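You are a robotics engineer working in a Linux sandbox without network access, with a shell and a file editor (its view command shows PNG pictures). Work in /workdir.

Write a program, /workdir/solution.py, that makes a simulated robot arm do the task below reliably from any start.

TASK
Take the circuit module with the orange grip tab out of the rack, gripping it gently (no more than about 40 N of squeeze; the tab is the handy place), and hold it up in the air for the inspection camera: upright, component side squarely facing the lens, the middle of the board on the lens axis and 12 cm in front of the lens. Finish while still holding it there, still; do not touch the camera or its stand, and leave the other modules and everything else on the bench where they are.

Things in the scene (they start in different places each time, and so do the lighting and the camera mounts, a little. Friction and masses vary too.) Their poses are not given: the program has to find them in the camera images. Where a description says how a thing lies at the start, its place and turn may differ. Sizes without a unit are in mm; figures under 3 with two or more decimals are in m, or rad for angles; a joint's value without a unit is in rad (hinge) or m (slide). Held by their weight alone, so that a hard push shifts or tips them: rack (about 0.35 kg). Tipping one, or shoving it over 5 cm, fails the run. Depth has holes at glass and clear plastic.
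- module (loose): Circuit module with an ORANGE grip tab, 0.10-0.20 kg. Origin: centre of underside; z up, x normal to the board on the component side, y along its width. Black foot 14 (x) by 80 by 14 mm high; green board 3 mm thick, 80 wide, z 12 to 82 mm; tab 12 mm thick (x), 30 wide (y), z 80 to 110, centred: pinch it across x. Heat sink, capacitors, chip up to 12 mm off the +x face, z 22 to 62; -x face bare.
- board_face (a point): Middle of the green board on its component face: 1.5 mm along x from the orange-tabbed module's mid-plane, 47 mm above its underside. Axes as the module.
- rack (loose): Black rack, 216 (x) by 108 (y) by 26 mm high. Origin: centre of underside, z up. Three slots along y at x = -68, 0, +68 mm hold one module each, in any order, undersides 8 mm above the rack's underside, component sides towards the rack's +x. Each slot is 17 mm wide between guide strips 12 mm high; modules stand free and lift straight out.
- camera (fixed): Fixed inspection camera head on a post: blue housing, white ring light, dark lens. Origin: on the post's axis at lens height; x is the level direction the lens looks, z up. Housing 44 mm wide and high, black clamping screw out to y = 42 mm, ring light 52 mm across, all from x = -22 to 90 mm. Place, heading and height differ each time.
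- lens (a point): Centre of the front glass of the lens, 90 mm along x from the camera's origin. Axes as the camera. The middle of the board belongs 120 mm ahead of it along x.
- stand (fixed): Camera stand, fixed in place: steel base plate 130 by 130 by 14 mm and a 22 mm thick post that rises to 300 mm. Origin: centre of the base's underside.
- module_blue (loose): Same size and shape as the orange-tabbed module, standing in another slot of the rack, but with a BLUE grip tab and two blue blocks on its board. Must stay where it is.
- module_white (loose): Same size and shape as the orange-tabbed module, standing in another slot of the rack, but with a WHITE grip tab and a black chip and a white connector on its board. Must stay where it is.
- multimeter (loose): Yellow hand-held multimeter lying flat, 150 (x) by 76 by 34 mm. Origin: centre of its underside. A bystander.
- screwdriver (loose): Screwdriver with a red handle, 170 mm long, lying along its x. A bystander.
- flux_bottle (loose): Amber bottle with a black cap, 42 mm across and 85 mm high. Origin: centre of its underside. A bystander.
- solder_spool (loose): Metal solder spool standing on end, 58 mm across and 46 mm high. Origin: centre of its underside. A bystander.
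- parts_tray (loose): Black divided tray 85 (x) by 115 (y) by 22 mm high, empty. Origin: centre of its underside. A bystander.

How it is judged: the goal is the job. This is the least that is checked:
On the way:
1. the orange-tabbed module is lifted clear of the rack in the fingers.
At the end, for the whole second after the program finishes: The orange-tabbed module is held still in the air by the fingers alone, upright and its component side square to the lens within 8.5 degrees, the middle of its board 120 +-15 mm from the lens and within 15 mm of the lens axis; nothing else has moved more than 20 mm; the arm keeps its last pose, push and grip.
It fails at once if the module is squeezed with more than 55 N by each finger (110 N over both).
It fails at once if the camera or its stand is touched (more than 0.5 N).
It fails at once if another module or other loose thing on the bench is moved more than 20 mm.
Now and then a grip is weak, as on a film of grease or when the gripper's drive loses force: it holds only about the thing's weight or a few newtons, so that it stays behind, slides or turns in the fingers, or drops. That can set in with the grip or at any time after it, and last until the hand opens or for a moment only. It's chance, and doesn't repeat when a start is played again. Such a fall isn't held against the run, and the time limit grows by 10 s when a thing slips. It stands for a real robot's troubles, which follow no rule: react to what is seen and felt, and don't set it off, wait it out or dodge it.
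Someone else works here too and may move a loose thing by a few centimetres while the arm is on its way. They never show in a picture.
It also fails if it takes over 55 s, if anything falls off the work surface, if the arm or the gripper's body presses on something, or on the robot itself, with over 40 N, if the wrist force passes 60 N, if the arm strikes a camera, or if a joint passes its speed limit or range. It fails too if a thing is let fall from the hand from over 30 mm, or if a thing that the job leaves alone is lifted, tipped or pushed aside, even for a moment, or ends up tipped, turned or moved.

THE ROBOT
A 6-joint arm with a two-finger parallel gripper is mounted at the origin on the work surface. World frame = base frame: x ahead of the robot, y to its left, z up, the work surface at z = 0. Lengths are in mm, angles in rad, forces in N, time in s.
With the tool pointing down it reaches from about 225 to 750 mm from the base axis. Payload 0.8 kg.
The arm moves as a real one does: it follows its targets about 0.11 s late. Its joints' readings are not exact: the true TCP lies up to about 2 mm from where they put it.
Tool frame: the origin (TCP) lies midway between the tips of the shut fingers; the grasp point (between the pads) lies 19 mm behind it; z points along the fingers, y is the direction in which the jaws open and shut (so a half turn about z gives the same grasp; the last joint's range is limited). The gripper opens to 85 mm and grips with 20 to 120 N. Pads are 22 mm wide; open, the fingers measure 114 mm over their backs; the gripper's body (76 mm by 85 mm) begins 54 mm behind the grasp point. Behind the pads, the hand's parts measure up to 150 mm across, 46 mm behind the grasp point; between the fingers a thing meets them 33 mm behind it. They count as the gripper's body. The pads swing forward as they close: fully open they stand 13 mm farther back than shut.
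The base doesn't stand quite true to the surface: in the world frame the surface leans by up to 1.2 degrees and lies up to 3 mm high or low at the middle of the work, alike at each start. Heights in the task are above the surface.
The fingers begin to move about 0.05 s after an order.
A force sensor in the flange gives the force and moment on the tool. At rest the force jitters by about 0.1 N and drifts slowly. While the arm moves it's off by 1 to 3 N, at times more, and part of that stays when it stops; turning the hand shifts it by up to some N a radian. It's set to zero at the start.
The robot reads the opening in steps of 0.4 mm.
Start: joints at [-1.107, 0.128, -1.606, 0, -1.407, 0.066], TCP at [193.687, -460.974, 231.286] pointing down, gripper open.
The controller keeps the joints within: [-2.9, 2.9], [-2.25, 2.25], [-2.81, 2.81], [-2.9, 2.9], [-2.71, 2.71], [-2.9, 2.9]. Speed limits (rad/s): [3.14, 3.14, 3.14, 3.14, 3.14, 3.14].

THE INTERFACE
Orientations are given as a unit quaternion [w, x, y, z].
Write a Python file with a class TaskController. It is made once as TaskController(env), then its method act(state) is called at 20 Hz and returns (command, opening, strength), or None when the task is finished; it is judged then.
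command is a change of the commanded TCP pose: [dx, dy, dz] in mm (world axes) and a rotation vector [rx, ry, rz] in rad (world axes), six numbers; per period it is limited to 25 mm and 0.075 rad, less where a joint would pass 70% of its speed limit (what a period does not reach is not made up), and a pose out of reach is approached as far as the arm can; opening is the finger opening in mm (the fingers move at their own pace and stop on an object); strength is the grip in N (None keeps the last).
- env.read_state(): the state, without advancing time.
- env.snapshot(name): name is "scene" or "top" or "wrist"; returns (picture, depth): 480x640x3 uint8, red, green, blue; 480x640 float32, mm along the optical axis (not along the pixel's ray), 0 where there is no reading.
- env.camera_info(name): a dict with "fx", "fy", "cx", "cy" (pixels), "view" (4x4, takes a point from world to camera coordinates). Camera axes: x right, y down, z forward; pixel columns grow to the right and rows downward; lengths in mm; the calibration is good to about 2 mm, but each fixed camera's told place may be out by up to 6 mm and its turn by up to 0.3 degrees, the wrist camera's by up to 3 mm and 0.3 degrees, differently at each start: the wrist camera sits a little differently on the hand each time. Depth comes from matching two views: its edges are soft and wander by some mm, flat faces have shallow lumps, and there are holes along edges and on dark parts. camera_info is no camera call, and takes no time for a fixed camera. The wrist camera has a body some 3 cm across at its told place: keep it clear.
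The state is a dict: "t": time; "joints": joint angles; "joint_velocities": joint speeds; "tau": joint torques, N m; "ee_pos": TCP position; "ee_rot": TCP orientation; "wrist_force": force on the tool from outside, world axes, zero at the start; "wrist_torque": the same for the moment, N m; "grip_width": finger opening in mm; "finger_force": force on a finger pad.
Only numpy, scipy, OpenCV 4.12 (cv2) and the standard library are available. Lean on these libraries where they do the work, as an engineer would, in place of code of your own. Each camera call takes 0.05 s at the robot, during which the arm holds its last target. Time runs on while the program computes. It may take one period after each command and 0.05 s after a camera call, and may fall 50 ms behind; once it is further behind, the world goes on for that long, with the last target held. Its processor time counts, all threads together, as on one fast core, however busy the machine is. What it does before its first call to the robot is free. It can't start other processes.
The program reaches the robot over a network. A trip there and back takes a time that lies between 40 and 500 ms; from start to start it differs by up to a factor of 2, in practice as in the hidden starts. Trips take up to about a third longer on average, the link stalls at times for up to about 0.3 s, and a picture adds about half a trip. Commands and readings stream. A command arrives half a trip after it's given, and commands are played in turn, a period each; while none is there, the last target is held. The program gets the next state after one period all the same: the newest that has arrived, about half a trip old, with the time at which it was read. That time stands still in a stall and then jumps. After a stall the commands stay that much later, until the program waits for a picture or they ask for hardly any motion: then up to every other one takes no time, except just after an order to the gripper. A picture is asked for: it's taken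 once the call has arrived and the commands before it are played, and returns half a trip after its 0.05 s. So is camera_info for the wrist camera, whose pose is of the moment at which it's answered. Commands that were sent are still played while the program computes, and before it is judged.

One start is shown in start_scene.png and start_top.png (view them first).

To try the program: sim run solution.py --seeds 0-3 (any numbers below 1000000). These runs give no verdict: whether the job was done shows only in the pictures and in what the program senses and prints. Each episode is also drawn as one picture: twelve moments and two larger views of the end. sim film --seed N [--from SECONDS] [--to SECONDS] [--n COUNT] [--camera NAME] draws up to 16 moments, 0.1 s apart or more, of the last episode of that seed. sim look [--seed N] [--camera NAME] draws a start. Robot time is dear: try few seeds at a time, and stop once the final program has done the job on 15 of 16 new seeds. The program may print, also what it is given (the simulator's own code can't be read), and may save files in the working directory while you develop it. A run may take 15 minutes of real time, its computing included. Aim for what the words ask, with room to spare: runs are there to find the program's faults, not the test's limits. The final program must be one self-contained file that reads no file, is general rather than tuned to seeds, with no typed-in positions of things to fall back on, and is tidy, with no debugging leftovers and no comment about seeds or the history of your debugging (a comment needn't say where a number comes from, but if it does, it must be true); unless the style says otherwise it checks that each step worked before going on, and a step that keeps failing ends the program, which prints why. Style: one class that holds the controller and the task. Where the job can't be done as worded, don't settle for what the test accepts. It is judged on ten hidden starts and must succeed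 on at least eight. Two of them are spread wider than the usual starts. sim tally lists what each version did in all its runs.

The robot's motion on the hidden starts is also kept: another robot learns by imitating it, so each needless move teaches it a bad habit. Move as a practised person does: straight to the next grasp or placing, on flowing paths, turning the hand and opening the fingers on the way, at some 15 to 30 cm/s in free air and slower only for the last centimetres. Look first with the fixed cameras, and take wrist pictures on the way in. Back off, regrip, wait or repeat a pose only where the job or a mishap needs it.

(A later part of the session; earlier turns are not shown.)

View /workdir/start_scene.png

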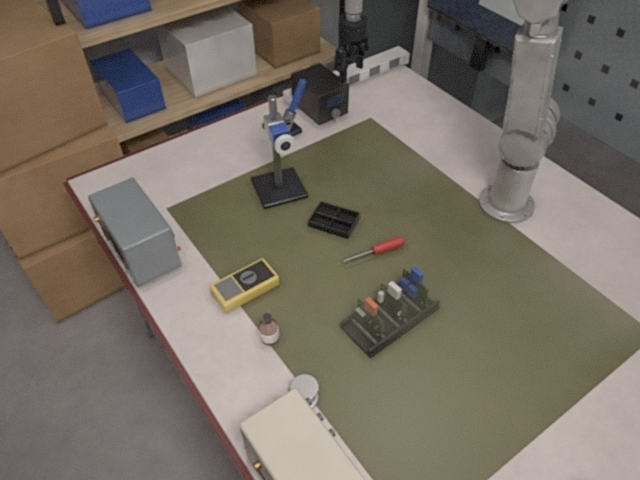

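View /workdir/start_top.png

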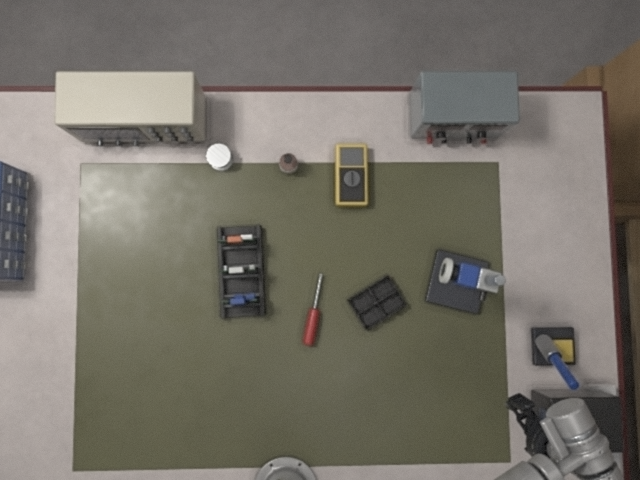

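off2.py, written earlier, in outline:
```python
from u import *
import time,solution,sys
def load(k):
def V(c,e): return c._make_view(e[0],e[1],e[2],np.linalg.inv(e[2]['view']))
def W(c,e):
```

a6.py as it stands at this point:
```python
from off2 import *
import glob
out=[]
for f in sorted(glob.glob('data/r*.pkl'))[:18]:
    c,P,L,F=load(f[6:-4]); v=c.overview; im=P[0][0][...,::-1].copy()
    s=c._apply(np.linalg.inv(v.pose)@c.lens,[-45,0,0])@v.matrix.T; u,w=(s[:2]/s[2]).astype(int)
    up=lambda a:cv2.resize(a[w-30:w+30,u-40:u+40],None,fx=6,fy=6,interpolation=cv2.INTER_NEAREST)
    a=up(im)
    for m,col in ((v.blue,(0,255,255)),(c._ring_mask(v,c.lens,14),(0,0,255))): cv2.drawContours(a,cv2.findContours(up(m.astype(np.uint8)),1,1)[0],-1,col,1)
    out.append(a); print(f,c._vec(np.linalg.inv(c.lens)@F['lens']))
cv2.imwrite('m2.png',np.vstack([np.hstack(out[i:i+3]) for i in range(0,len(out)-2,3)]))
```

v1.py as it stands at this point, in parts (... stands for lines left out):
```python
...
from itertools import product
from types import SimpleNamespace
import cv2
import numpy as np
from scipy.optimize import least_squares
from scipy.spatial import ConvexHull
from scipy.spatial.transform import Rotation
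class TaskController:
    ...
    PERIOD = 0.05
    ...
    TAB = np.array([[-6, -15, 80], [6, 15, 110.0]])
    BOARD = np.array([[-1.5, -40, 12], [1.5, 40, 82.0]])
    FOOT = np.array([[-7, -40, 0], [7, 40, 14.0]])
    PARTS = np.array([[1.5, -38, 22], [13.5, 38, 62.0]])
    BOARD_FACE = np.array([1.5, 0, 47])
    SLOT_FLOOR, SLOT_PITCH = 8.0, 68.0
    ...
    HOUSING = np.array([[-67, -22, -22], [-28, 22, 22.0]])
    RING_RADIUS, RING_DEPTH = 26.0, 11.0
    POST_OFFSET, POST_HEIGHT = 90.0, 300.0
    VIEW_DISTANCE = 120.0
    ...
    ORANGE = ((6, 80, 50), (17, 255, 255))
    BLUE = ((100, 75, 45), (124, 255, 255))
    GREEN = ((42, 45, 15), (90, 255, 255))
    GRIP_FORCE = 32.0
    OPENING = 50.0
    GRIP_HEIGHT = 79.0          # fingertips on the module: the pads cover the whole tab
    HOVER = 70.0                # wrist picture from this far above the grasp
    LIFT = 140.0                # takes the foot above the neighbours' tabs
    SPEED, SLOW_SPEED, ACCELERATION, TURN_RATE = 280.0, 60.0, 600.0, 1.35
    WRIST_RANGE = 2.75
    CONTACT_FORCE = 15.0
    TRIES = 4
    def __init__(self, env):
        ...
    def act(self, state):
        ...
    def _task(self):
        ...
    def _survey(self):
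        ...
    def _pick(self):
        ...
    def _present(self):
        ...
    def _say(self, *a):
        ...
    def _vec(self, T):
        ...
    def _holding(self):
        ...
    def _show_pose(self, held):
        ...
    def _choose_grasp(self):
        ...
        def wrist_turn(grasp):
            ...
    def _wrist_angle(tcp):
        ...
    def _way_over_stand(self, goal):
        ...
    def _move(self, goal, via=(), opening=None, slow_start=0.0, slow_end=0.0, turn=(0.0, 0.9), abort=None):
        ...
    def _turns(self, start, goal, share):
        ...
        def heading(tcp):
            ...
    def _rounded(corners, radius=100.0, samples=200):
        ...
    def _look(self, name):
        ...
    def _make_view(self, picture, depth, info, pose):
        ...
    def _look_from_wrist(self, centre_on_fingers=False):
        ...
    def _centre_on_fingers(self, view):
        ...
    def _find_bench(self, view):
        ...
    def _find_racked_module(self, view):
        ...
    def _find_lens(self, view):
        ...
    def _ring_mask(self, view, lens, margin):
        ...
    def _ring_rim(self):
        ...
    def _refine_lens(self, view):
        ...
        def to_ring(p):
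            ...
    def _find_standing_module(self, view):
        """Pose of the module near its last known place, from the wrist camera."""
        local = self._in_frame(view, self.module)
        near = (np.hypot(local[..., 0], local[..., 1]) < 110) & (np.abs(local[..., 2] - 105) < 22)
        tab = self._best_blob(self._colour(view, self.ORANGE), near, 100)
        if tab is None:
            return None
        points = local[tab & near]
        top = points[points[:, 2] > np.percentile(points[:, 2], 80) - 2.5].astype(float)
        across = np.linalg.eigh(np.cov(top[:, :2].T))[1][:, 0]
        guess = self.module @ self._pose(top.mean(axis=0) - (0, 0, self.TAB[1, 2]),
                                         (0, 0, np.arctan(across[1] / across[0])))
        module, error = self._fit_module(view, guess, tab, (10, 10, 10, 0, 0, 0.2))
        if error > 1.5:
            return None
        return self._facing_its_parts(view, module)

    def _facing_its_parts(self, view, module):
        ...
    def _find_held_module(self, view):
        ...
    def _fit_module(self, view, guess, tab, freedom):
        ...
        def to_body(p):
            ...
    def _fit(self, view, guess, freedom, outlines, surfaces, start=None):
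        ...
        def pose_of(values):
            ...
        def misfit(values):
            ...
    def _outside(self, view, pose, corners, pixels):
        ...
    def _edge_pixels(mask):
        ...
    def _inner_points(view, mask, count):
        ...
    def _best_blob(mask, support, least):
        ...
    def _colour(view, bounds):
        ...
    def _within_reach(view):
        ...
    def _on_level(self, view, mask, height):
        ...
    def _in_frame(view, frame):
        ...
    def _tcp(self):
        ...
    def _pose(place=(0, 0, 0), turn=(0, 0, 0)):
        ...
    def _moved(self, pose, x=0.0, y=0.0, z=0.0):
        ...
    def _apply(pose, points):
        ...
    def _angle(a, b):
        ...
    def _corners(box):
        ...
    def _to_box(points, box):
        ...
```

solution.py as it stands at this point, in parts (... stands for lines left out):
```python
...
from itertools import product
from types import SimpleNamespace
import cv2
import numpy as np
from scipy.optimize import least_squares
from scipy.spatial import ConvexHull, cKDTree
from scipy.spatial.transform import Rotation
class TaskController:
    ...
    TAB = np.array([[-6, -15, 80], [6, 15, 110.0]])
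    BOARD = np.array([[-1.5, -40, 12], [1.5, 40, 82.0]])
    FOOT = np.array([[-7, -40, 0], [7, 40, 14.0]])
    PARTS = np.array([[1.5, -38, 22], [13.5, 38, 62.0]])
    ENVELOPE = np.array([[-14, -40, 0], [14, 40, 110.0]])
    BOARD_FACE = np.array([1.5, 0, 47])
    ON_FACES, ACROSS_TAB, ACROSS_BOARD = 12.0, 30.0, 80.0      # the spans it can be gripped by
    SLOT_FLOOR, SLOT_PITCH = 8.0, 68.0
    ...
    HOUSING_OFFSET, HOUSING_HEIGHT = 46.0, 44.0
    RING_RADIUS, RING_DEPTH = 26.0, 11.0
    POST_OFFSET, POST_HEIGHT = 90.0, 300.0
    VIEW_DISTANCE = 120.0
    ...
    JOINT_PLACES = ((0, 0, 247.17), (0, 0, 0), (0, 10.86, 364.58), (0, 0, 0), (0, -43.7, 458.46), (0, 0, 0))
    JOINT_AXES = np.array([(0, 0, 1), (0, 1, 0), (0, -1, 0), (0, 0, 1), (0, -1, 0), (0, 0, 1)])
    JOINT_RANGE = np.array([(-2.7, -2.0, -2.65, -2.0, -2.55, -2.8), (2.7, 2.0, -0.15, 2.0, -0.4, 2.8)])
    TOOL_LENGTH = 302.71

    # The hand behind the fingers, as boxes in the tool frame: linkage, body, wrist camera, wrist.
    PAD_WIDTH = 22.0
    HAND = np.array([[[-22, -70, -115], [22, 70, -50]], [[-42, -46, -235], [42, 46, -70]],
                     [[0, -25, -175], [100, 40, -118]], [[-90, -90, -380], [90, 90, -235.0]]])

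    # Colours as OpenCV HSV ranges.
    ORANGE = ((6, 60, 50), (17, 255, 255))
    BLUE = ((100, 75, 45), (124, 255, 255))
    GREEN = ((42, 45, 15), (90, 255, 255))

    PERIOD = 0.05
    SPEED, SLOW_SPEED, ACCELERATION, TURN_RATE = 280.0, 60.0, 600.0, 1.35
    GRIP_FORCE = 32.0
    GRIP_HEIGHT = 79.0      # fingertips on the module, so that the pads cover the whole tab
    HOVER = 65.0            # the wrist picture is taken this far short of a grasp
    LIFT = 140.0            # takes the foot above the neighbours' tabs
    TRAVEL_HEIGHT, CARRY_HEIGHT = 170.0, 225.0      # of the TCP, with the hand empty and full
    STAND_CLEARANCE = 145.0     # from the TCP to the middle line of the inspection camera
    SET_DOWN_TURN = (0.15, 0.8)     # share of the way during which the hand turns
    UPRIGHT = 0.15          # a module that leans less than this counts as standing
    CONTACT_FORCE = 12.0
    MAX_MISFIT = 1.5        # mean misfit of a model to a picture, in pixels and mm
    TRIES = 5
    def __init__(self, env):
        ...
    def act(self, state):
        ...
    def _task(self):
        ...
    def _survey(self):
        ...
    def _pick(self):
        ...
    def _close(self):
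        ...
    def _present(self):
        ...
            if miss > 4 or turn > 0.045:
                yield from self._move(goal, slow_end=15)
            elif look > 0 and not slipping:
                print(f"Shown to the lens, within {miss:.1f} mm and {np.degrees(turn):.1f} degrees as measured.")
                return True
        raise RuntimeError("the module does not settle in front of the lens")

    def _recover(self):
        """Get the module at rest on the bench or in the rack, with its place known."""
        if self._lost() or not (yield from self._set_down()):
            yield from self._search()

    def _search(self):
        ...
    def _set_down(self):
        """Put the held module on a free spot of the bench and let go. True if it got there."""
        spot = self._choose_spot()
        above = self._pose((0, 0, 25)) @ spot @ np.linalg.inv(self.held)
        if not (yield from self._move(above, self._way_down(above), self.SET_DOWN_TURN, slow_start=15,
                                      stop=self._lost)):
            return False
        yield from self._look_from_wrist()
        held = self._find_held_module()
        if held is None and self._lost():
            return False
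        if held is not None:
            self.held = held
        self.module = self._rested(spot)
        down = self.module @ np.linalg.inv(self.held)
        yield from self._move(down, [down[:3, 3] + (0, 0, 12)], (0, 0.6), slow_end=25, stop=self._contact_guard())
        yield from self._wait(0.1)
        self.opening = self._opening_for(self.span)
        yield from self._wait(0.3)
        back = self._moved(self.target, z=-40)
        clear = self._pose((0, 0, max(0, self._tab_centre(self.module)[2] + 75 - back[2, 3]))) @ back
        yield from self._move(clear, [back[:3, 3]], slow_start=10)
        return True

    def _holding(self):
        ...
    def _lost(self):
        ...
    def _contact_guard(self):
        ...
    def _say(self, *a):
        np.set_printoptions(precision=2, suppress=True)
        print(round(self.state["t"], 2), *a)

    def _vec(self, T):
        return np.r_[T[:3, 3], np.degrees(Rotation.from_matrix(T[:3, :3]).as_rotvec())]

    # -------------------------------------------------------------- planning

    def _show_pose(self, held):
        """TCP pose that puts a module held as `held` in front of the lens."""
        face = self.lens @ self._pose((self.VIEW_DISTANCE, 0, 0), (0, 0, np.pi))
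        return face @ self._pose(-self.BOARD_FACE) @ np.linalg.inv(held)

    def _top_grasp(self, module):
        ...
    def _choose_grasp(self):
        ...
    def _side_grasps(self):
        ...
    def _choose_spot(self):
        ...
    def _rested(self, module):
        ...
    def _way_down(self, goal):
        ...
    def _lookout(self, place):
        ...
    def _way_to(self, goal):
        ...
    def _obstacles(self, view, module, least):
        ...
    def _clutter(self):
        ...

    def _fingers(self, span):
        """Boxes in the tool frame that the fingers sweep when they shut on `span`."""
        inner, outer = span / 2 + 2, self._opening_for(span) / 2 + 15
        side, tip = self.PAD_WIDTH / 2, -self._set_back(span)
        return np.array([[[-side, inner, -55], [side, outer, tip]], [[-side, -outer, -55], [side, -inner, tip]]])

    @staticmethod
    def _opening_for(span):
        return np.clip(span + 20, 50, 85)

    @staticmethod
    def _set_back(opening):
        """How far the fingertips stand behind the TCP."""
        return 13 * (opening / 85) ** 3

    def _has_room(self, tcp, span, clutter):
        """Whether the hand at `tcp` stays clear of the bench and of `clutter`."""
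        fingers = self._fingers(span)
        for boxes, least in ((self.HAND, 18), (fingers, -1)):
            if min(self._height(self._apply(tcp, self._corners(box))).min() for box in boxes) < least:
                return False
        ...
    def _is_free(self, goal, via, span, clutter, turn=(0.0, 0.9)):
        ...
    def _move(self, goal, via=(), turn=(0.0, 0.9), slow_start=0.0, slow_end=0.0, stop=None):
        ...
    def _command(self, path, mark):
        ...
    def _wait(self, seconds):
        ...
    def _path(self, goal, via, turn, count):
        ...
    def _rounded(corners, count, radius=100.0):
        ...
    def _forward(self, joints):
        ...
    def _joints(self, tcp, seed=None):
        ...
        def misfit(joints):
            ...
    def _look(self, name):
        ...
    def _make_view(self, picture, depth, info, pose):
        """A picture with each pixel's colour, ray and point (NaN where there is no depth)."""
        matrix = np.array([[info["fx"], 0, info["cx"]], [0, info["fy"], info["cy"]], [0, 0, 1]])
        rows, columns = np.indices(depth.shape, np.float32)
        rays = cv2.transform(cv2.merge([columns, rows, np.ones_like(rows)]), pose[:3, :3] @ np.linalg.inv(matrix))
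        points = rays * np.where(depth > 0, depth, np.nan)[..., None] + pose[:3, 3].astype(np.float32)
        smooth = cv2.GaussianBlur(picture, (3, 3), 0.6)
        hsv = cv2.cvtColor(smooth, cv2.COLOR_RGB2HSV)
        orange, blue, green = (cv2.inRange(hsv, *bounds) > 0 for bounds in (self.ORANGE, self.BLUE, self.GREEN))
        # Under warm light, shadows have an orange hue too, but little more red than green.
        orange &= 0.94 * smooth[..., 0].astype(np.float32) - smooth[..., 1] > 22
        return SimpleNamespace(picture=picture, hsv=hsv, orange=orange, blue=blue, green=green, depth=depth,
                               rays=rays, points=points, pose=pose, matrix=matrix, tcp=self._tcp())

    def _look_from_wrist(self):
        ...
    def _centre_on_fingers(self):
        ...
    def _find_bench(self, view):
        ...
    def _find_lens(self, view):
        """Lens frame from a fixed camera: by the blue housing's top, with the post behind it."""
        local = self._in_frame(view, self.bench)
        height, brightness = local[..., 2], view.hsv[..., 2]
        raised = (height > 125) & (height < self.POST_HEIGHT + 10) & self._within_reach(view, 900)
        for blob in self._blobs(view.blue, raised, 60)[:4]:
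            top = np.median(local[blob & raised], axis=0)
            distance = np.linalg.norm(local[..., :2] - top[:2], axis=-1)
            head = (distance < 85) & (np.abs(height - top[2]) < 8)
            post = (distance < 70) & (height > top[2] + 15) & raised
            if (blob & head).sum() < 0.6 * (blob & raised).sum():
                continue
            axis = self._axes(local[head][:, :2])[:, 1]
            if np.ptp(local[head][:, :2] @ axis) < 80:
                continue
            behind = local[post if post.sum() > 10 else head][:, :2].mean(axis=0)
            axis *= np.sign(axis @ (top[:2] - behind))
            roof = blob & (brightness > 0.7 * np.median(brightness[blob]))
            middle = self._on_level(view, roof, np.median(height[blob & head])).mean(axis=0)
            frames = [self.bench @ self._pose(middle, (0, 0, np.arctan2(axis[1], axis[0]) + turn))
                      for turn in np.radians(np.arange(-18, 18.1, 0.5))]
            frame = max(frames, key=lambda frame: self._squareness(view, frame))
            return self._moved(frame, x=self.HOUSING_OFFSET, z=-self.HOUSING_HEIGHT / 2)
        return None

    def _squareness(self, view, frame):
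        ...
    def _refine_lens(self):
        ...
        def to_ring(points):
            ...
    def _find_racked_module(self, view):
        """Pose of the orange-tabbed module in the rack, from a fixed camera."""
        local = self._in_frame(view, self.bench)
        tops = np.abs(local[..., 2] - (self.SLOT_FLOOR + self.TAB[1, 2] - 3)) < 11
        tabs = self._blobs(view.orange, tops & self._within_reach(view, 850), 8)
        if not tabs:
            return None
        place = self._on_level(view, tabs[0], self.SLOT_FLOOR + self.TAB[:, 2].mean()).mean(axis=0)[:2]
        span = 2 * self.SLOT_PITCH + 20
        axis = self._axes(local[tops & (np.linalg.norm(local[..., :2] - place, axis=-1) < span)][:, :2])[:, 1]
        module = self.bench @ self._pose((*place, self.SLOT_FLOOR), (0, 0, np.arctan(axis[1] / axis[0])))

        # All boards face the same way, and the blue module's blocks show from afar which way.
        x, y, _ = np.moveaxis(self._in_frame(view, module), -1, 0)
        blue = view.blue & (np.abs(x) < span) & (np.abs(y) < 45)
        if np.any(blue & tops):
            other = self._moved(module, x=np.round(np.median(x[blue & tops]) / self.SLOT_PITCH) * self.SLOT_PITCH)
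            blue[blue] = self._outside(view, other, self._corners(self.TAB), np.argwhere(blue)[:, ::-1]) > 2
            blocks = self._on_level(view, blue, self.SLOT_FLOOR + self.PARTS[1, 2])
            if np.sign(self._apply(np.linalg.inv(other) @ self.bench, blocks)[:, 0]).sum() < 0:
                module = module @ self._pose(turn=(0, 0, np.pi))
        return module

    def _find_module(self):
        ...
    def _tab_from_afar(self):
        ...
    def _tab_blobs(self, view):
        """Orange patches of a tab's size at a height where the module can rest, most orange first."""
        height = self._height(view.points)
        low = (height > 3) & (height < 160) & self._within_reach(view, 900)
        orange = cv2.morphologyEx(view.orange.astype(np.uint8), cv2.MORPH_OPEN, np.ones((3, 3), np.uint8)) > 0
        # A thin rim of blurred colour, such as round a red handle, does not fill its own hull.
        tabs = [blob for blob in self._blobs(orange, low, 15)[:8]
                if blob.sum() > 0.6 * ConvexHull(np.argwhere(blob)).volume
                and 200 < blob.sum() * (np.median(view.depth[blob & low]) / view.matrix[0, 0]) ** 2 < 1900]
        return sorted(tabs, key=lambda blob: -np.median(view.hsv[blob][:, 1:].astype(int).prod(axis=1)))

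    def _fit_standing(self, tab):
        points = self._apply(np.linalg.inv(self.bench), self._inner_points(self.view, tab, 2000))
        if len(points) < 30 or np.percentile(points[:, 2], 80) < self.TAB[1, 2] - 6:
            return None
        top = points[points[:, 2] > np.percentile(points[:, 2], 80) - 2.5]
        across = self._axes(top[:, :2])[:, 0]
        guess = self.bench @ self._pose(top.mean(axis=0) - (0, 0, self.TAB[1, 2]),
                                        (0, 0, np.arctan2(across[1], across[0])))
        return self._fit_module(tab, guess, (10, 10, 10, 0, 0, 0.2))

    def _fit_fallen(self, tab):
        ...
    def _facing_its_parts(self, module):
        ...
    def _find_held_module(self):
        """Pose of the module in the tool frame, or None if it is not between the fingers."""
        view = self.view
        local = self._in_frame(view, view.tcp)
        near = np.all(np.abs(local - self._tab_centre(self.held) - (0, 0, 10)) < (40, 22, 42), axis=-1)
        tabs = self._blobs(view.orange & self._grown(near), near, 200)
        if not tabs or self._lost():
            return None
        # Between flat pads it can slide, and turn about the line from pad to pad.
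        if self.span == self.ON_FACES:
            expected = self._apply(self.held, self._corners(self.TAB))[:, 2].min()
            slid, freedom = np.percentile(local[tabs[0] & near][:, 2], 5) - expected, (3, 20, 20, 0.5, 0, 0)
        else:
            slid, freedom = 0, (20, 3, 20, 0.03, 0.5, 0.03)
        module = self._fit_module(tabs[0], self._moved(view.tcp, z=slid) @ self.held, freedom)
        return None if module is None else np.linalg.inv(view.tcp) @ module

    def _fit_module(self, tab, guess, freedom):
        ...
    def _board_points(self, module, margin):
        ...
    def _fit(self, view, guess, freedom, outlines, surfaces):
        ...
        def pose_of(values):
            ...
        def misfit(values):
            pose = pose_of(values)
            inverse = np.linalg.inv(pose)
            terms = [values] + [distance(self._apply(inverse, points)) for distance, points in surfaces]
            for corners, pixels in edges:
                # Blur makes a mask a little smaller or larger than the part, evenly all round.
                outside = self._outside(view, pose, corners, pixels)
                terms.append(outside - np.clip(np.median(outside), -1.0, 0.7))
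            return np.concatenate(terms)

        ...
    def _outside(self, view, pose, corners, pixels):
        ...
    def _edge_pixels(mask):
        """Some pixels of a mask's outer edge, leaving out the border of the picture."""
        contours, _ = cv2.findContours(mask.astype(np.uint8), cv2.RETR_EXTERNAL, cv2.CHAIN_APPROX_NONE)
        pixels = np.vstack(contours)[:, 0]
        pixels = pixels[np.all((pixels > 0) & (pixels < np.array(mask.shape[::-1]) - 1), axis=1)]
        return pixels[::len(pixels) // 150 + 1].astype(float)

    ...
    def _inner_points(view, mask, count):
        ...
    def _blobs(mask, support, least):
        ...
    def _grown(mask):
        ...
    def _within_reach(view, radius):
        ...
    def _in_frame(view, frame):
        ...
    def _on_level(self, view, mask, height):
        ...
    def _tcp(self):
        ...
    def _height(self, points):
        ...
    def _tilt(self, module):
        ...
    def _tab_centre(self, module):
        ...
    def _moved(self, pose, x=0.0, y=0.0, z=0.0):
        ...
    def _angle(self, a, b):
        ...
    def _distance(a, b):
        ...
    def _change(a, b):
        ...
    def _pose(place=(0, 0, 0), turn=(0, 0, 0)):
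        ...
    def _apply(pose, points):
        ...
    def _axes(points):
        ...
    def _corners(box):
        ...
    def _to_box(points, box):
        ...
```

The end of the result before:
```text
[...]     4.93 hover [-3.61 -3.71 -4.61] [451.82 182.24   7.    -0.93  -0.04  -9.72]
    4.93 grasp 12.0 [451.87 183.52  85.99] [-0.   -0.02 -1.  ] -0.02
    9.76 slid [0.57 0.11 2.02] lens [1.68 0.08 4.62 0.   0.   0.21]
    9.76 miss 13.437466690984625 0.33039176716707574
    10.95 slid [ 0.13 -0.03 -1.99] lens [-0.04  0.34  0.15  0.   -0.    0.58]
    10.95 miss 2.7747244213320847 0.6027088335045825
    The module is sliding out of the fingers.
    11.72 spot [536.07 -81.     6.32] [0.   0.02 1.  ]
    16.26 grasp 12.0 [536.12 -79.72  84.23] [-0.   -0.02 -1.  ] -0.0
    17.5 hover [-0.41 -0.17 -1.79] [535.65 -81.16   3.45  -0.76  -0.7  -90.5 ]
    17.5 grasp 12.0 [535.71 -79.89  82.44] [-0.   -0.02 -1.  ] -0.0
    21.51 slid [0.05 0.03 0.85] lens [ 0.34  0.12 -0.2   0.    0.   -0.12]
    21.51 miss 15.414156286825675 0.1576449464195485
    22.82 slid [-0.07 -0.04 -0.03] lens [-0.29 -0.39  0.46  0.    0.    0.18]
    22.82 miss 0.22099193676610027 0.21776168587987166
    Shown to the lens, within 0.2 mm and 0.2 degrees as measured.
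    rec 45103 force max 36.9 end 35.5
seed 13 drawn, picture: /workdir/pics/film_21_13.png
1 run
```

```bash
cd /workdir; python3 - <<'E'
exec(open('ed.py').read())
import re
between("        slips = 0\n","    def _recover",'''        sightings = slips = 0
        for _ in range(self.TRIES + 1):
            yield from self._look_from_wrist()
            if self._lost():
                print("The module slipped from the fingers.")
                return False
            held, lens = self._find_held_module(), self._refine_lens()
            slipping = False
            if held is not None:
                slid = np.linalg.norm(self._tab_centre(held) - self._tab_centre(self.held))
                slipping = sightings > 0 and (slid > 1.0 or self._angle(held, self.held) > 0.04)
                self.held, sightings, slips = held, sightings + 1, slips + slipping
                gripped_length = -self._apply(held, (0, 0, self.TAB[1, 2]))[2]
                if slips > 1 or gripped_length < 6:
                    print("The module is sliding out of the fingers.")
                    return False
            if lens is not None:
                self.lens = lens
            goal = self._show_pose(self.held)
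            face = self._apply(self.held, self.BOARD_FACE)
            miss = np.linalg.norm(self._apply(goal, face) - self._apply(self._tcp(), face))
            turn = self._angle(goal, self._tcp())
            if miss > 4 or turn > 0.045:
                yield from self._move(goal, slow_end=15)
            elif held is not None and lens is not None and sightings > 1 and not slipping:
                print(f"Shown to the lens, within {miss:.1f} mm and {np.degrees(turn):.1f} degrees as measured.")
                return True
        raise RuntimeError("the wrist camera does not confirm that the module is at rest in front of the lens")

''')
rep("sightings = slips = 0","times_seen = slips = 0"); rep("slipping = sightings > 0","slipping = times_seen > 0"); rep("self.held, sightings, slips = held, sightings + 1,","self.held, times_seen, slips = held, times_seen + 1,"); rep("and sightings > 1","and times_seen > 1")
between("    def _say","    # -------------------------------------------------------------- planning","")
s=re.sub(r"\n *self\._say\(.*","",s)
save()
E
cat > a10.py <<'E'
from off2 import *
import glob
vec=lambda T:np.r_[T[:3,3],np.degrees(R.from_matrix(T[:3,:3]).as_rotvec())]
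mods={'dim':lambda a:a*.55,'bright':lambda a:a*1.35,'glare':lambda a:a+55,'warm':lambda a:a*[1.08,1,.86],'cold':lambda a:a*[.88,1,1.12]}
def run(P,F,f):
    P=[(np.clip(f(p[0].astype(float)),0,255).astype(np.uint8),)+p[1:] for p in P]
    c=solution.TaskController(None); c.state=P[0][3]; v=V(c,P[0]); c.bench=c._find_bench(v); r=[c._find_racked_module(v),c._find_lens(v)]
    W(c,P[1]); r.append(c._find_module()); W(c,P[-1]); c.span=12; c.opening=0; c.held=F['held']; c.lens=F['lens']; r+=[c._find_held_module(),c._refine_lens()]; return r
worst={}
for fn in sorted(glob.glob('data/r*.pkl')):
    P,L,F=pickle.load(open(fn,'rb'))
    if L[-1][0]['finger_force']<5: continue
    b=run(P,F,lambda a:a)
    for k,f in mods.items():
        for n,x,y in zip(('rack','lens','hover','held','ring'),b,run(P,F,f)):
            if y is None: print(fn,k,n,'NONE'); continue
            d=vec(np.linalg.inv(x)@y); e=np.array([np.linalg.norm(d[:3]),np.linalg.norm(d[3:])]); worst[k,n]=np.maximum(worst.get((k,n),0),e)
            if e[0]>3 or e[1]>3: print(fn,k,n,d)
for k in mods: print(k,{n:worst[k,n].round(1).tolist() for n in ('rack','lens','hover','held','ring')})
E
python3 a10.py
```

```text
data/r41686.pkl dim held [ -0.63 -35.93  14.69 -19.43   0.    -0.  ]
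data/r41686.pkl bright hover NONE
data/r41686.pkl glare hover NONE
data/r45103.pkl dim rack NONE
data/r45103.pkl dim held [-0.08 -3.3   0.79 -1.68  0.    0.  ]
data/r45103.pkl bright hover NONE
data/r45103.pkl glare hover NONE
data/r45103.pkl cold rack NONE
data/r45103.pkl cold hover NONE
data/r50249.pkl bright hover [-0.1  -0.13  0.07 -0.   -0.   -3.11]
data/r50249.pkl bright held [ 0.18  1.56  3.41  0.69  0.   -0.  ]
data/r50758.pkl bright hover NONE
data/r50758.pkl glare hover NONE
data/r64842.pkl bright hover NONE
data/r64842.pkl glare hover NONE
data/r64842.pkl glare held [ 0.12 -3.52  0.31 -2.03 -0.    0.  ]
data/r64842.pkl warm lens [-5.    2.13  0.36 -0.   -0.   -0.91]
data/r74733.pkl warm lens NONE
data/r82015.pkl dim held [ 0.81 -4.81  1.24 -2.61 -0.    0.  ]
dim {'rack': [1.1, 0.0], 'lens': [0.5, 0.3], 'hover': [0.8, 0.8], 'held': [38.8, 19.4], 'ring': [0.3, 0.1]}
bright {'rack': [0.7, 0.0], 'lens': [0.4, 0.5], 'hover': [0.2, 3.1], 'held': [3.8, 0.7], 'ring': [0.3, 0.2]}
glare {'rack': [0.9, 0.0], 'lens': [1.7, 0.4], 'hover': [0.3, 2.1], 'held': [3.5, 2.0], 'ring': [0.3, 0.1]}
warm {'rack': [0.7, 0.0], 'lens': [5.4, 0.9], 'hover': [0.4, 1.4], 'held': [2.3, 1.4], 'ring': [0.2, 0.2]}
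cold {'rack': [2.0, 0.0], 'lens': [1.9, 0.5], 'hover': [0.5, 1.3], 'held': [2.0, 0.8], 'ring': [0.2, 0.3]}
```

```bash
cd /workdir; cat > a11.py <<'E'
from off2 import *
import glob
out=[]
for fn in sorted(glob.glob('data/r*.pkl')):
    c,P,L,F=load(fn[6:-4]); v=c.overview
    t=np.linalg.norm(v.points-c._tab_centre(c.racked),axis=-1)<25
    h=np.linalg.norm(v.points-c._apply(c.lens,(-46,0,22)),axis=-1)<14
    W(c,P[1]); m=c._find_module(); l=c._in_frame(c.view,m); top=(abs(l[...,0])<4)&(abs(l[...,1])<12)&(abs(l[...,2]-110)<3); side=(abs(l[...,0])<4)&(abs(abs(l[...,1])-15)<2)&(abs(l[...,2]-95)<9)
    s=[fn,'ov',(t&v.orange).sum(),np.median(v.picture[t&v.orange],0),'blue',np.median(v.hsv[h],0),'hov',np.median(P[1][0][top],0),np.median(P[1][0][side],0)]
    if L[-1][0]['finger_force']>5:
        W(c,P[-1]); l=c._in_frame(c.view,c.view.tcp@F['held']); top=(abs(l[...,0])<4)&(abs(l[...,1])<12)&(abs(l[...,2]-110)<3); side=(abs(l[...,0])<4)&(abs(abs(l[...,1])-15)<2)&(abs(l[...,2]-95)<9)
        s+=['held',np.percentile(P[-1][0][top],10,axis=0),np.median(P[-1][0][side],0)]
        a=P[-1][0][...,::-1].copy(); cv2.drawContours(a,cv2.findContours(c.view.orange.astype(np.uint8),1,1)[0],-1,(255,255,0),1); out.append(cv2.resize(a[170:420,250:350],None,fx=2,fy=2))
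    print(*s)
cv2.imwrite('m.png',np.hstack(out))
E
python3 a11.py
```

View /workdir/m.png

```text
data/r37744.pkl ov 70 [193.5 132.  105. ] blue [112. 142. 190.] hov [235. 147. 114.] [118.  75.  60.] held [122.  72.  55.] [115.  78.  61.]
data/r41686.pkl ov 69 [197. 144. 119.] blue [113.  117.5 140. ] hov [255. 178. 135.] [227. 144. 102.] held [99. 64. 49.] [133.  85.  58.]
data/r45103.pkl ov 55 [179. 135. 113.] blue [112. 133. 147.] hov [255. 197. 153.] [241. 159. 116.] held [85. 56. 44.] [187. 120.  83.]
data/r50249.pkl ov 59 [149. 103.  83.] blue [112. 126. 148.] hov [237. 150. 119.] [133.  79.  58.] held [239. 168. 144.] [139.  87.  62.]
data/r50758.pkl ov 76 [187.5 135.  108. ] blue [112. 129. 143.] hov [255. 170. 127.] [212. 139. 105.] held [72. 40. 27.] [176. 110.  78.]
data/r53912.pkl ov 78 [176.5 123.   98. ] blue [112. 140. 153.] hov [242. 148. 112.] [193. 120.  91.] held [108.  66.  52.] [153.  92.  62.]
data/r55947.pkl ov 65 [189. 139. 111.] blue [113. 143. 160.] hov [213. 138.  99.] [150. 101.  74.] held [80. 47. 31.] [234. 152. 106.]
data/r64842.pkl ov 91 [164. 115.  87.] blue [113. 108. 147.] hov [250. 167. 127.] [231.  157.5 121. ] held [47. 29. 22.] [144.  93.  62.]
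data/r74646.pkl ov 72 [195.5 144.5 117. ] blue [113. 141. 144.] hov [243. 158. 115.] [199. 127.  87.] held [84. 52. 37.] [138.  87.  60.]
data/r74733.pkl ov 66 [188. 133. 104.] blue [113. 110. 118.] hov [236. 157. 120.] [133.  83.  54.] held [190.4 131.4 107.4] [139.  87.  56.]
data/r82015.pkl ov 82 [179. 126. 101.] blue [112.  123.  161.5] hov [229. 144. 109.] [159.   99.5  71. ] held [93. 57. 44.] [144.5  88.   57. ]
data/r87869.pkl ov 64 [172. 121.  93.] blue [112. 133. 168.] hov [233. 155. 117.] [122.5  78.5  54. ]
```

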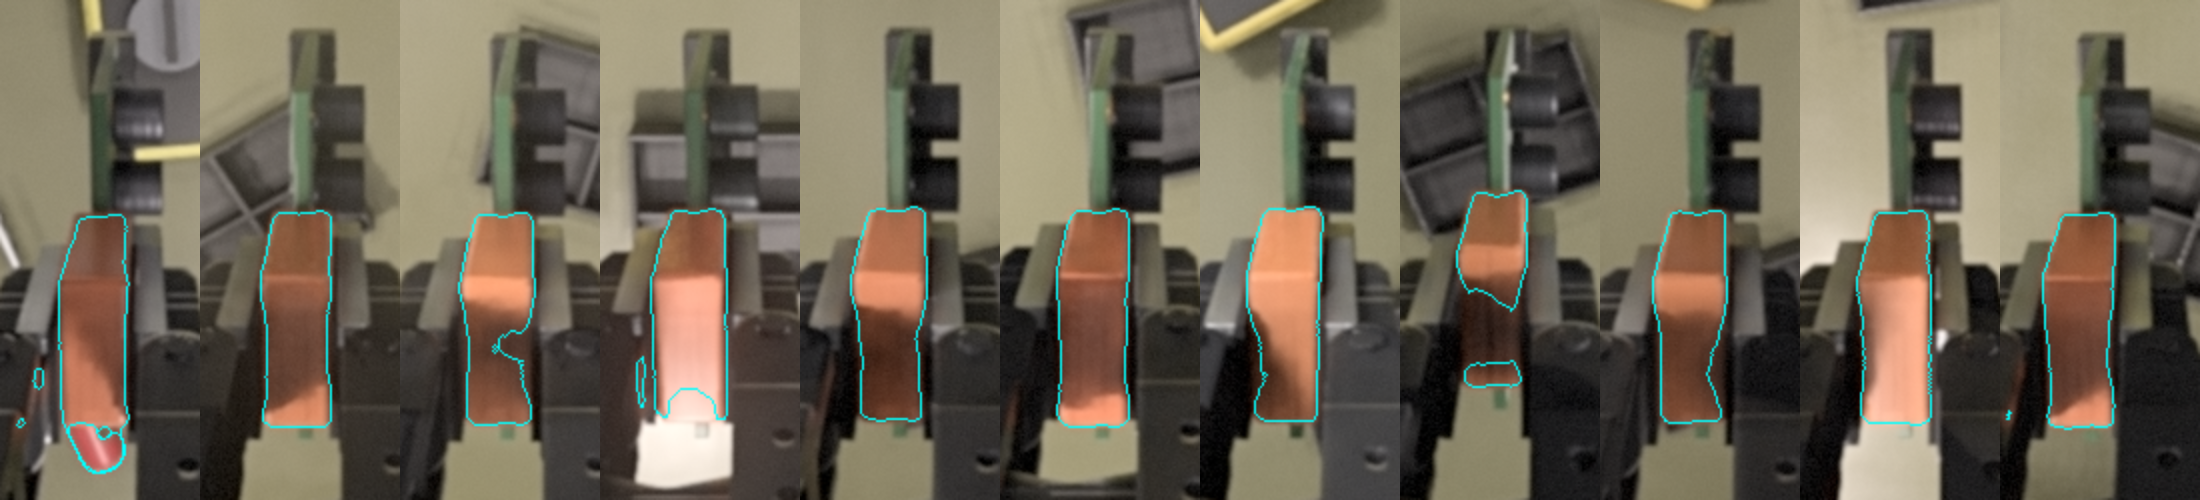

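```bash
cd /workdir; python3 - <<'E'
exec(open('ed.py').read())
between("        orange, blue, green = (","        return SimpleNamespace",'''        orange, blue, green = (cv2.inRange(hsv, *bounds) > 0 for bounds in (self.ORANGE, self.BLUE, self.GREEN))
        # Warm light gives greys an orange hue too, but little more red than green; nor has the
        # tab much more where it is overexposed.
        r, g, b = cv2.split(smooth.astype(np.float32))
        redness = (r - g) / (r + 20)
        orange = (orange & (redness > 0.155)) | ((r > 248) & (g < 250) & (g > b + 10) & (r > b + 45))
''')
rep("hsv=hsv, orange=orange, blue=blue, green=green, depth=depth,\n                               rays","hsv=hsv, redness=redness, orange=orange, blue=blue, green=green,\n                               depth=depth, rays")
rep("ORANGE = ((6, 60, 50), (17, 255, 255))","ORANGE = ((5, 45, 25), (19, 255, 255))")
rep("BLUE = ((100, 75, 45), (124,","BLUE = ((100, 60, 45), (128,")
rep("self._blobs(view.blue, raised, 60)","self._blobs(view.blue & self._grown(raised), raised, 60)")
between("        tabs = self._blobs(view.orange, tops","        span = 2 *",'''        # Of all that is as high as a racked tab, the orange one is the reddest.
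        redness = np.where(tops & self._within_reach(view, 800), view.redness, 0)
        _, peak, _, (column, row) = cv2.minMaxLoc(cv2.blur(redness, (3, 3)))
        if peak < 0.1:
            return None
        near = np.linalg.norm(local - local[row, column], axis=-1) < 40
        tabs = self._blobs((view.redness > 0.55 * peak) & self._grown(near), near, 15)
        if not tabs:
            return None
        place = self._on_level(view, tabs[0], self.SLOT_FLOOR + self.TAB[:, 2].mean()).mean(axis=0)[:2]
''')
rep("near = np.linalg.norm(local - local[row, column], axis=-1) < 40","spot = np.nanmedian(local[row - 1:row + 2, column - 1:column + 2], axis=(0, 1))\n        near = np.linalg.norm(local - spot, axis=-1) < 40")
between("        orange = cv2.morphologyEx(view.orange","    def _fit_standing",'''        tabs = []
        for blob in self._blobs(self._opened(view.orange & self._grown(low)), low, 15)[:8]:
            # Leave out whatever is of like colour but lies behind it.
            points = view.points[blob & low]
            near = np.zeros_like(blob)
            near[blob & low] = np.linalg.norm(points - np.median(points, axis=0), axis=1) < 34
            tab = self._opened(blob & self._grown(near))
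            area = tab.sum() * (np.median(view.depth[blob & low]) / view.matrix[0, 0]) ** 2
            # A thin rim of blurred colour, such as round a red handle, does not fill its own hull.
            if 200 < area < 1900 and tab.sum() > 0.6 * ConvexHull(np.argwhere(tab)).volume:
                tabs.append(tab)
        return sorted(tabs, key=lambda tab: -np.median(view.hsv[tab][:, 1:].astype(int).prod(axis=1)))

''')
between("        near = np.all(np.abs(local - self._tab_centre(self.held)","        # Between flat pads",'''        reach = (40, min(self.span, self.ACROSS_TAB) / 2 + 2, 42)
        near = np.all(np.abs(local - self._tab_centre(self.held) - (0, 0, 10)) < reach, axis=-1)
        pieces = self._blobs(self._opened(view.orange & self._grown(near)), near, 150)
        if not pieces:
            return None
        tab = np.any(pieces, axis=0)
''')
rep("local[tabs[0] & near]","local[tab & near]"); rep("self._fit_module(tabs[0], self._moved","self._fit_module(tab, self._moved")
rep("""        if held is None and self._lost():
            return False
""","""        if self._lost():
            return False
""")
between('        """Some pixels of a mask','    @staticmethod\n    def _inner','''        """Some pixels of a mask's edge, leaving out dents and the border of the picture."""
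        contours, _ = cv2.findContours(mask.astype(np.uint8), cv2.RETR_EXTERNAL, cv2.CHAIN_APPROX_NONE)
        pixels = np.vstack(contours)[:, 0]
        sides = ConvexHull(pixels).equations
        convex = (pixels @ sides[:, :2].T + sides[:, 2]).max(axis=1) > -2.5
        pixels = pixels[convex & np.all((pixels > 0) & (pixels < np.array(mask.shape[::-1]) - 1), axis=1)]
        return pixels[::len(pixels) // 150 + 1].astype(float)

''')
rep("    @staticmethod\n    def _grown",'''    @staticmethod
    def _opened(mask):
        return cv2.morphologyEx(mask.astype(np.uint8), cv2.MORPH_OPEN, np.ones((3, 3), np.uint8)) > 0

    @staticmethod
    def _grown''')
rep("np.clip(np.median(outside), -1.0, 0.7)","np.clip(np.median(outside), -1.0, 1.5)")
save()
E
cat >> off2.py <<'E'
solution.TaskController._vec=lambda s,T:np.r_[T[:3,3],np.degrees(R.from_matrix(T[:3,:3]).as_rotvec())]
E
python3 a10.py; python3 a11.py >/dev/null
cat > a12.py <<'E'
from off2 import *
import glob
_f=solution.TaskController._fit
def f(s,*a):
    r=_f(s,*a); s.mf=r[1]; return r
solution.TaskController._fit=f
for fn in sorted(glob.glob('data/r*.pkl')):
    c,P,L,F=load(fn[6:-4]); print(fn,c._vec(c.racked))
    for p in P[1:]:
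        if p[2]['fx']>400: c.state=p[3]; v=V(c,p); print('    fixed',[np.nanmedian(v.points[b],0) for b in c._tab_blobs(v)]); continue
        W(c,p)
        if p[3]['grip_width']>45: m=c._find_module(); print('    free',None if m is None else (c._vec(m),round(c.mf,2)))
        elif abs(p[3]['grip_width']-12)<3:
            c.span=12;c.held=F['held']; h=c._find_held_module(); print('    held',None if h is None else (c._vec(np.linalg.inv(F['held'])@h),round(c.mf,2)))
E
python3 a12.py
```

View /workdir/m.png

```text
data/r37744.pkl cold lens [-9.94 -2.25 -0.11  0.   -0.    0.18]
data/r41686.pkl warm hover [136.23   0.35  -0.23   0.    -0.    -0.96]
data/r41686.pkl warm held [ 0.34 -3.39  0.01 -2.24  0.    0.  ]
data/r45103.pkl bright hover NONE
data/r45103.pkl glare hover NONE
data/r45103.pkl cold lens [-17.32  -0.08   0.41   0.     0.     0.03]
data/r45103.pkl cold hover NONE
data/r50249.pkl bright held [ 0.4  14.36  6.31  8.42  0.    0.  ]
data/r50249.pkl warm held NONE
data/r50249.pkl cold rack [ -0.22  -0.41   0.    -0.    -0.   180.  ]
data/r50758.pkl cold lens [-13.53  -0.38   0.01   0.     0.     0.56]
data/r53912.pkl cold lens [-21.92  -0.24   0.06  -0.    -0.     0.41]
data/r55947.pkl cold lens [-17.42  -0.47   0.22  -0.     0.     0.34]
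data/r74646.pkl cold lens [-15.44   0.72   0.48   0.    -0.     0.08]
data/r74733.pkl cold lens [-10.24   0.79   0.     0.    -0.     0.61]
data/r82015.pkl cold lens [-18.59  -1.2    0.22   0.    -0.    -0.96]
dim {'rack': [0.5, 0.0], 'lens': [0.4, 0.6], 'hover': [0.2, 0.9], 'held': [0.7, 0.4], 'ring': [0.2, 0.2]}
bright {'rack': [0.6, 0.0], 'lens': [0.4, 0.5], 'hover': [0.2, 0.6], 'held': [15.7, 8.4], 'ring': [0.1, 0.2]}
glare {'rack': [0.8, 0.0], 'lens': [1.6, 0.5], 'hover': [0.3, 2.0], 'held': [2.3, 1.5], 'ring': [0.2, 0.2]}
warm {'rack': [0.7, 0.0], 'lens': [2.2, 0.3], 'hover': [136.2, 1.7], 'held': [3.4, 2.2], 'ring': [0.2, 0.2]}
cold {'rack': [1.2, 180.0], 'lens': [21.9, 1.0], 'hover': [0.3, 0.8], 'held': [0.4, 0.3], 'ring': [0.2, 0.2]}
data/r37744.pkl [585.49  61.38   5.1   -1.02   0.17 -18.39]
    free (array([592.43,  57.45,   4.59,  -1.02,   0.17, -19.26]), np.float64(0.49))
    free (array([591.33,  58.49,   6.28,  -1.02,   0.17, -18.82]), np.float64(0.46))
    free (array([589.75,  58.86,   6.03,  -1.02,   0.17, -18.7 ]), np.float64(0.63))
    free (array([591.95,  58.25,   6.02,  -1.02,   0.15, -21.4 ]), np.float64(0.51))
    held (array([ 0.71,  0.04,  0.13, -0.12,  0.  ,  0.  ]), np.float64(0.67))
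    held (array([ 0.55, -0.25,  0.07, -0.22,  0.  ,  0.  ]), np.float64(0.61))
data/r41686.pkl [410.73 224.03  10.08  -0.93   0.21   9.56]
    free (array([404.58, 220.41,   5.09,  -0.93,   0.23,  11.37]), np.float64(0.46))
    free None
    fixed [array([604.23, -19.97,  11.35], dtype=float32)]
    free (array([519.62,  11.41,  13.25,  17.72,  88.58, -19.5 ]), np.float64(0.62))
    free (array([518.59,  13.24,  13.24,  18.55,  88.47, -20.09]), np.float64(0.51))
    free (array([516.38, -19.58,   0.5 ,  -0.96,  -0.11, -28.79]), np.float64(0.46))
    held (array([-0.07, -0.02, -0.04, -0.1 , -0.  , -0.  ]), np.float64(0.61))
    held (array([-0.08, -0.06,  0.05, -0.06,  0.  ,  0.  ]), np.float64(0.58))
data/r45103.pkl [455.76 186.    11.61  -0.93  -0.03  -8.72]
    free (array([453.56, 181.95,   6.95,  -0.93,  -0.04,  -9.89]), np.float64(0.5))
    held (array([ 0.19,  0.57,  0.89,  0.1 , -0.  ,  0.  ]), np.float64(0.65))
    held (array([0.23, 0.63, 0.93, 0.08, 0.  , 0.  ]), np.float64(0.69))
    held (array([ 0.2 ,  1.08,  0.79,  0.39, -0.  , -0.  ]), np.float64(0.63))
    held (array([-0.03,  0.33,  0.93, -0.05,  0.  , -0.  ]), np.float64(0.63))
    free (array([535.8 , -81.39,   3.48,  -0.76,  -0.7 , -90.2 ]), np.float64(0.48))
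    held (array([ 0.14, -0.54,  0.14, -0.24,  0.  ,  0.  ]), np.float64(0.65))
    held (array([ 0.09, -0.09,  0.04, -0.06,  0.  , -0.  ]), np.float64(0.61))
data/r50249.pkl [544.77 101.25   8.04  -1.     0.19 -16.47]
    free (array([548.49, 100.62,   4.06,  -1.  ,   0.19, -16.55]), np.float64(0.46))
    held (array([ 0.8 , -2.18,  0.35, -1.08,  0.  , -0.  ]), np.float64(0.92))
    held (array([ 0.73, -1.54,  0.28, -0.63, -0.  , -0.  ]), np.float64(0.95))
data/r50758.pkl [461.25 213.11  11.84  -1.11   0.33   3.98]
    free (array([461.75, 214.96,   5.71,  -1.11,   0.33,   3.67]), np.float64(0.65))
    held (array([ 0.02, -0.48, -0.03, -0.28, -0.  , -0.  ]), np.float64(0.58))
    held (array([ 0.1 ,  0.09, -0.04,  0.1 ,  0.  , -0.  ]), np.float64(0.6))
data/r53912.pkl [627.13 191.49   4.03  -0.93   0.18  -7.32]
    free (array([627.84, 191.32,   2.31,  -0.94,   0.17,  -8.63]), np.float64(0.49))
    held (array([-0.08,  0.02, -0.06, -0.09, -0.  ,  0.  ]), np.float64(0.55))
data/r55947.pkl [615.43 110.2    8.34  -0.97  -0.08 -10.57]
    free (array([617.17, 110.08,   6.12,  -0.97,  -0.08,  -9.94]), np.float64(0.68))
    held (array([ 0.07,  0.35, -0.04,  0.18, -0.  , -0.  ]), np.float64(0.55))
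    held (array([ 0.07, -0.12,  0.03, -0.14,  0.  , -0.  ]), np.float64(0.57))
data/r64842.pkl [394.75 341.36  -0.45  -0.75  -0.05 -14.47]
    free (array([394.19, 334.58,   4.28,  -0.75,  -0.04, -12.44]), np.float64(0.47))
    free (array([393.06, 335.91,   5.48,  -0.75,  -0.04, -11.89]), np.float64(0.6))
    held (array([-0.41,  0.88, -0.14,  0.35, -0.  , -0.  ]), np.float64(0.66))
    held (array([-0.33,  0.69, -0.15,  0.27, -0.  ,  0.  ]), np.float64(0.67))
data/r74646.pkl [598.3  254.85   2.78  -0.89  -0.07 -15.66]
    free (array([590.14, 248.11,   3.24,  -0.89,  -0.07, -16.49]), np.float64(0.47))
    held (array([-0.13, -0.23, -0.02, -0.14,  0.  ,  0.  ]), np.float64(0.55))
    held (array([-0.09, -0.01, -0.04,  0.05,  0.  ,  0.  ]), np.float64(0.56))
data/r74733.pkl [562.23 244.57   6.95  -1.18   0.06  -4.67]
    free (array([567.02, 244.72,   5.96,  -1.18,   0.07,  -4.45]), np.float64(0.6))
    held (array([-0.08,  0.01,  0.12,  0.11,  0.  ,  0.  ]), np.float64(0.68))
    held (array([-0.13, -0.  ,  0.  ,  0.12, -0.  , -0.  ]), np.float64(0.66))
data/r82015.pkl [623.2  280.13   3.8   -0.73   0.15 -12.35]
    free (array([618.66, 277.45,   1.53,  -0.74,   0.14, -14.42]), np.float64(0.49))
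    free (array([ 567.94, -199.76,   15.66,   26.45,   86.89,  -27.7 ]), np.float64(0.75))
    free (array([ 569.76, -197.69,   15.73,   27.32,   86.81,  -28.53]), np.float64(0.58))
    free (array([ 569.46, -196.21,   16.83,   28.14,   87.67,  -29.44]), np.float64(0.61))
    free (array([ 539.48, -135.65,    0.68,   -0.77,   -0.16,  -59.04]), np.float64(0.55))
    free (array([ 535.96, -136.75,    1.01,   -0.77,   -0.16,  -59.81]), np.float64(0.52))
    held (array([ 0.03,  0.41, -0.04,  0.09, -0.  , -0.  ]), np.float64(0.58))
    held (array([ 0.03,  0.08,  0.05, -0.12,  0.  , -0.  ]), np.float64(0.57))
data/r87869.pkl [490.36 240.55   8.19  -0.92   0.33  11.42]
    free (array([487.76, 240.56,   4.46,  -0.92,   0.32,  10.95]), np.float64(0.49))
    free None
    fixed [array([502.52, 260.29,  23.85], dtype=float32)]
    free (array([539.1 , 177.11,  41.67, -98.65,  56.62,  79.74]), np.float64(0.64))
```

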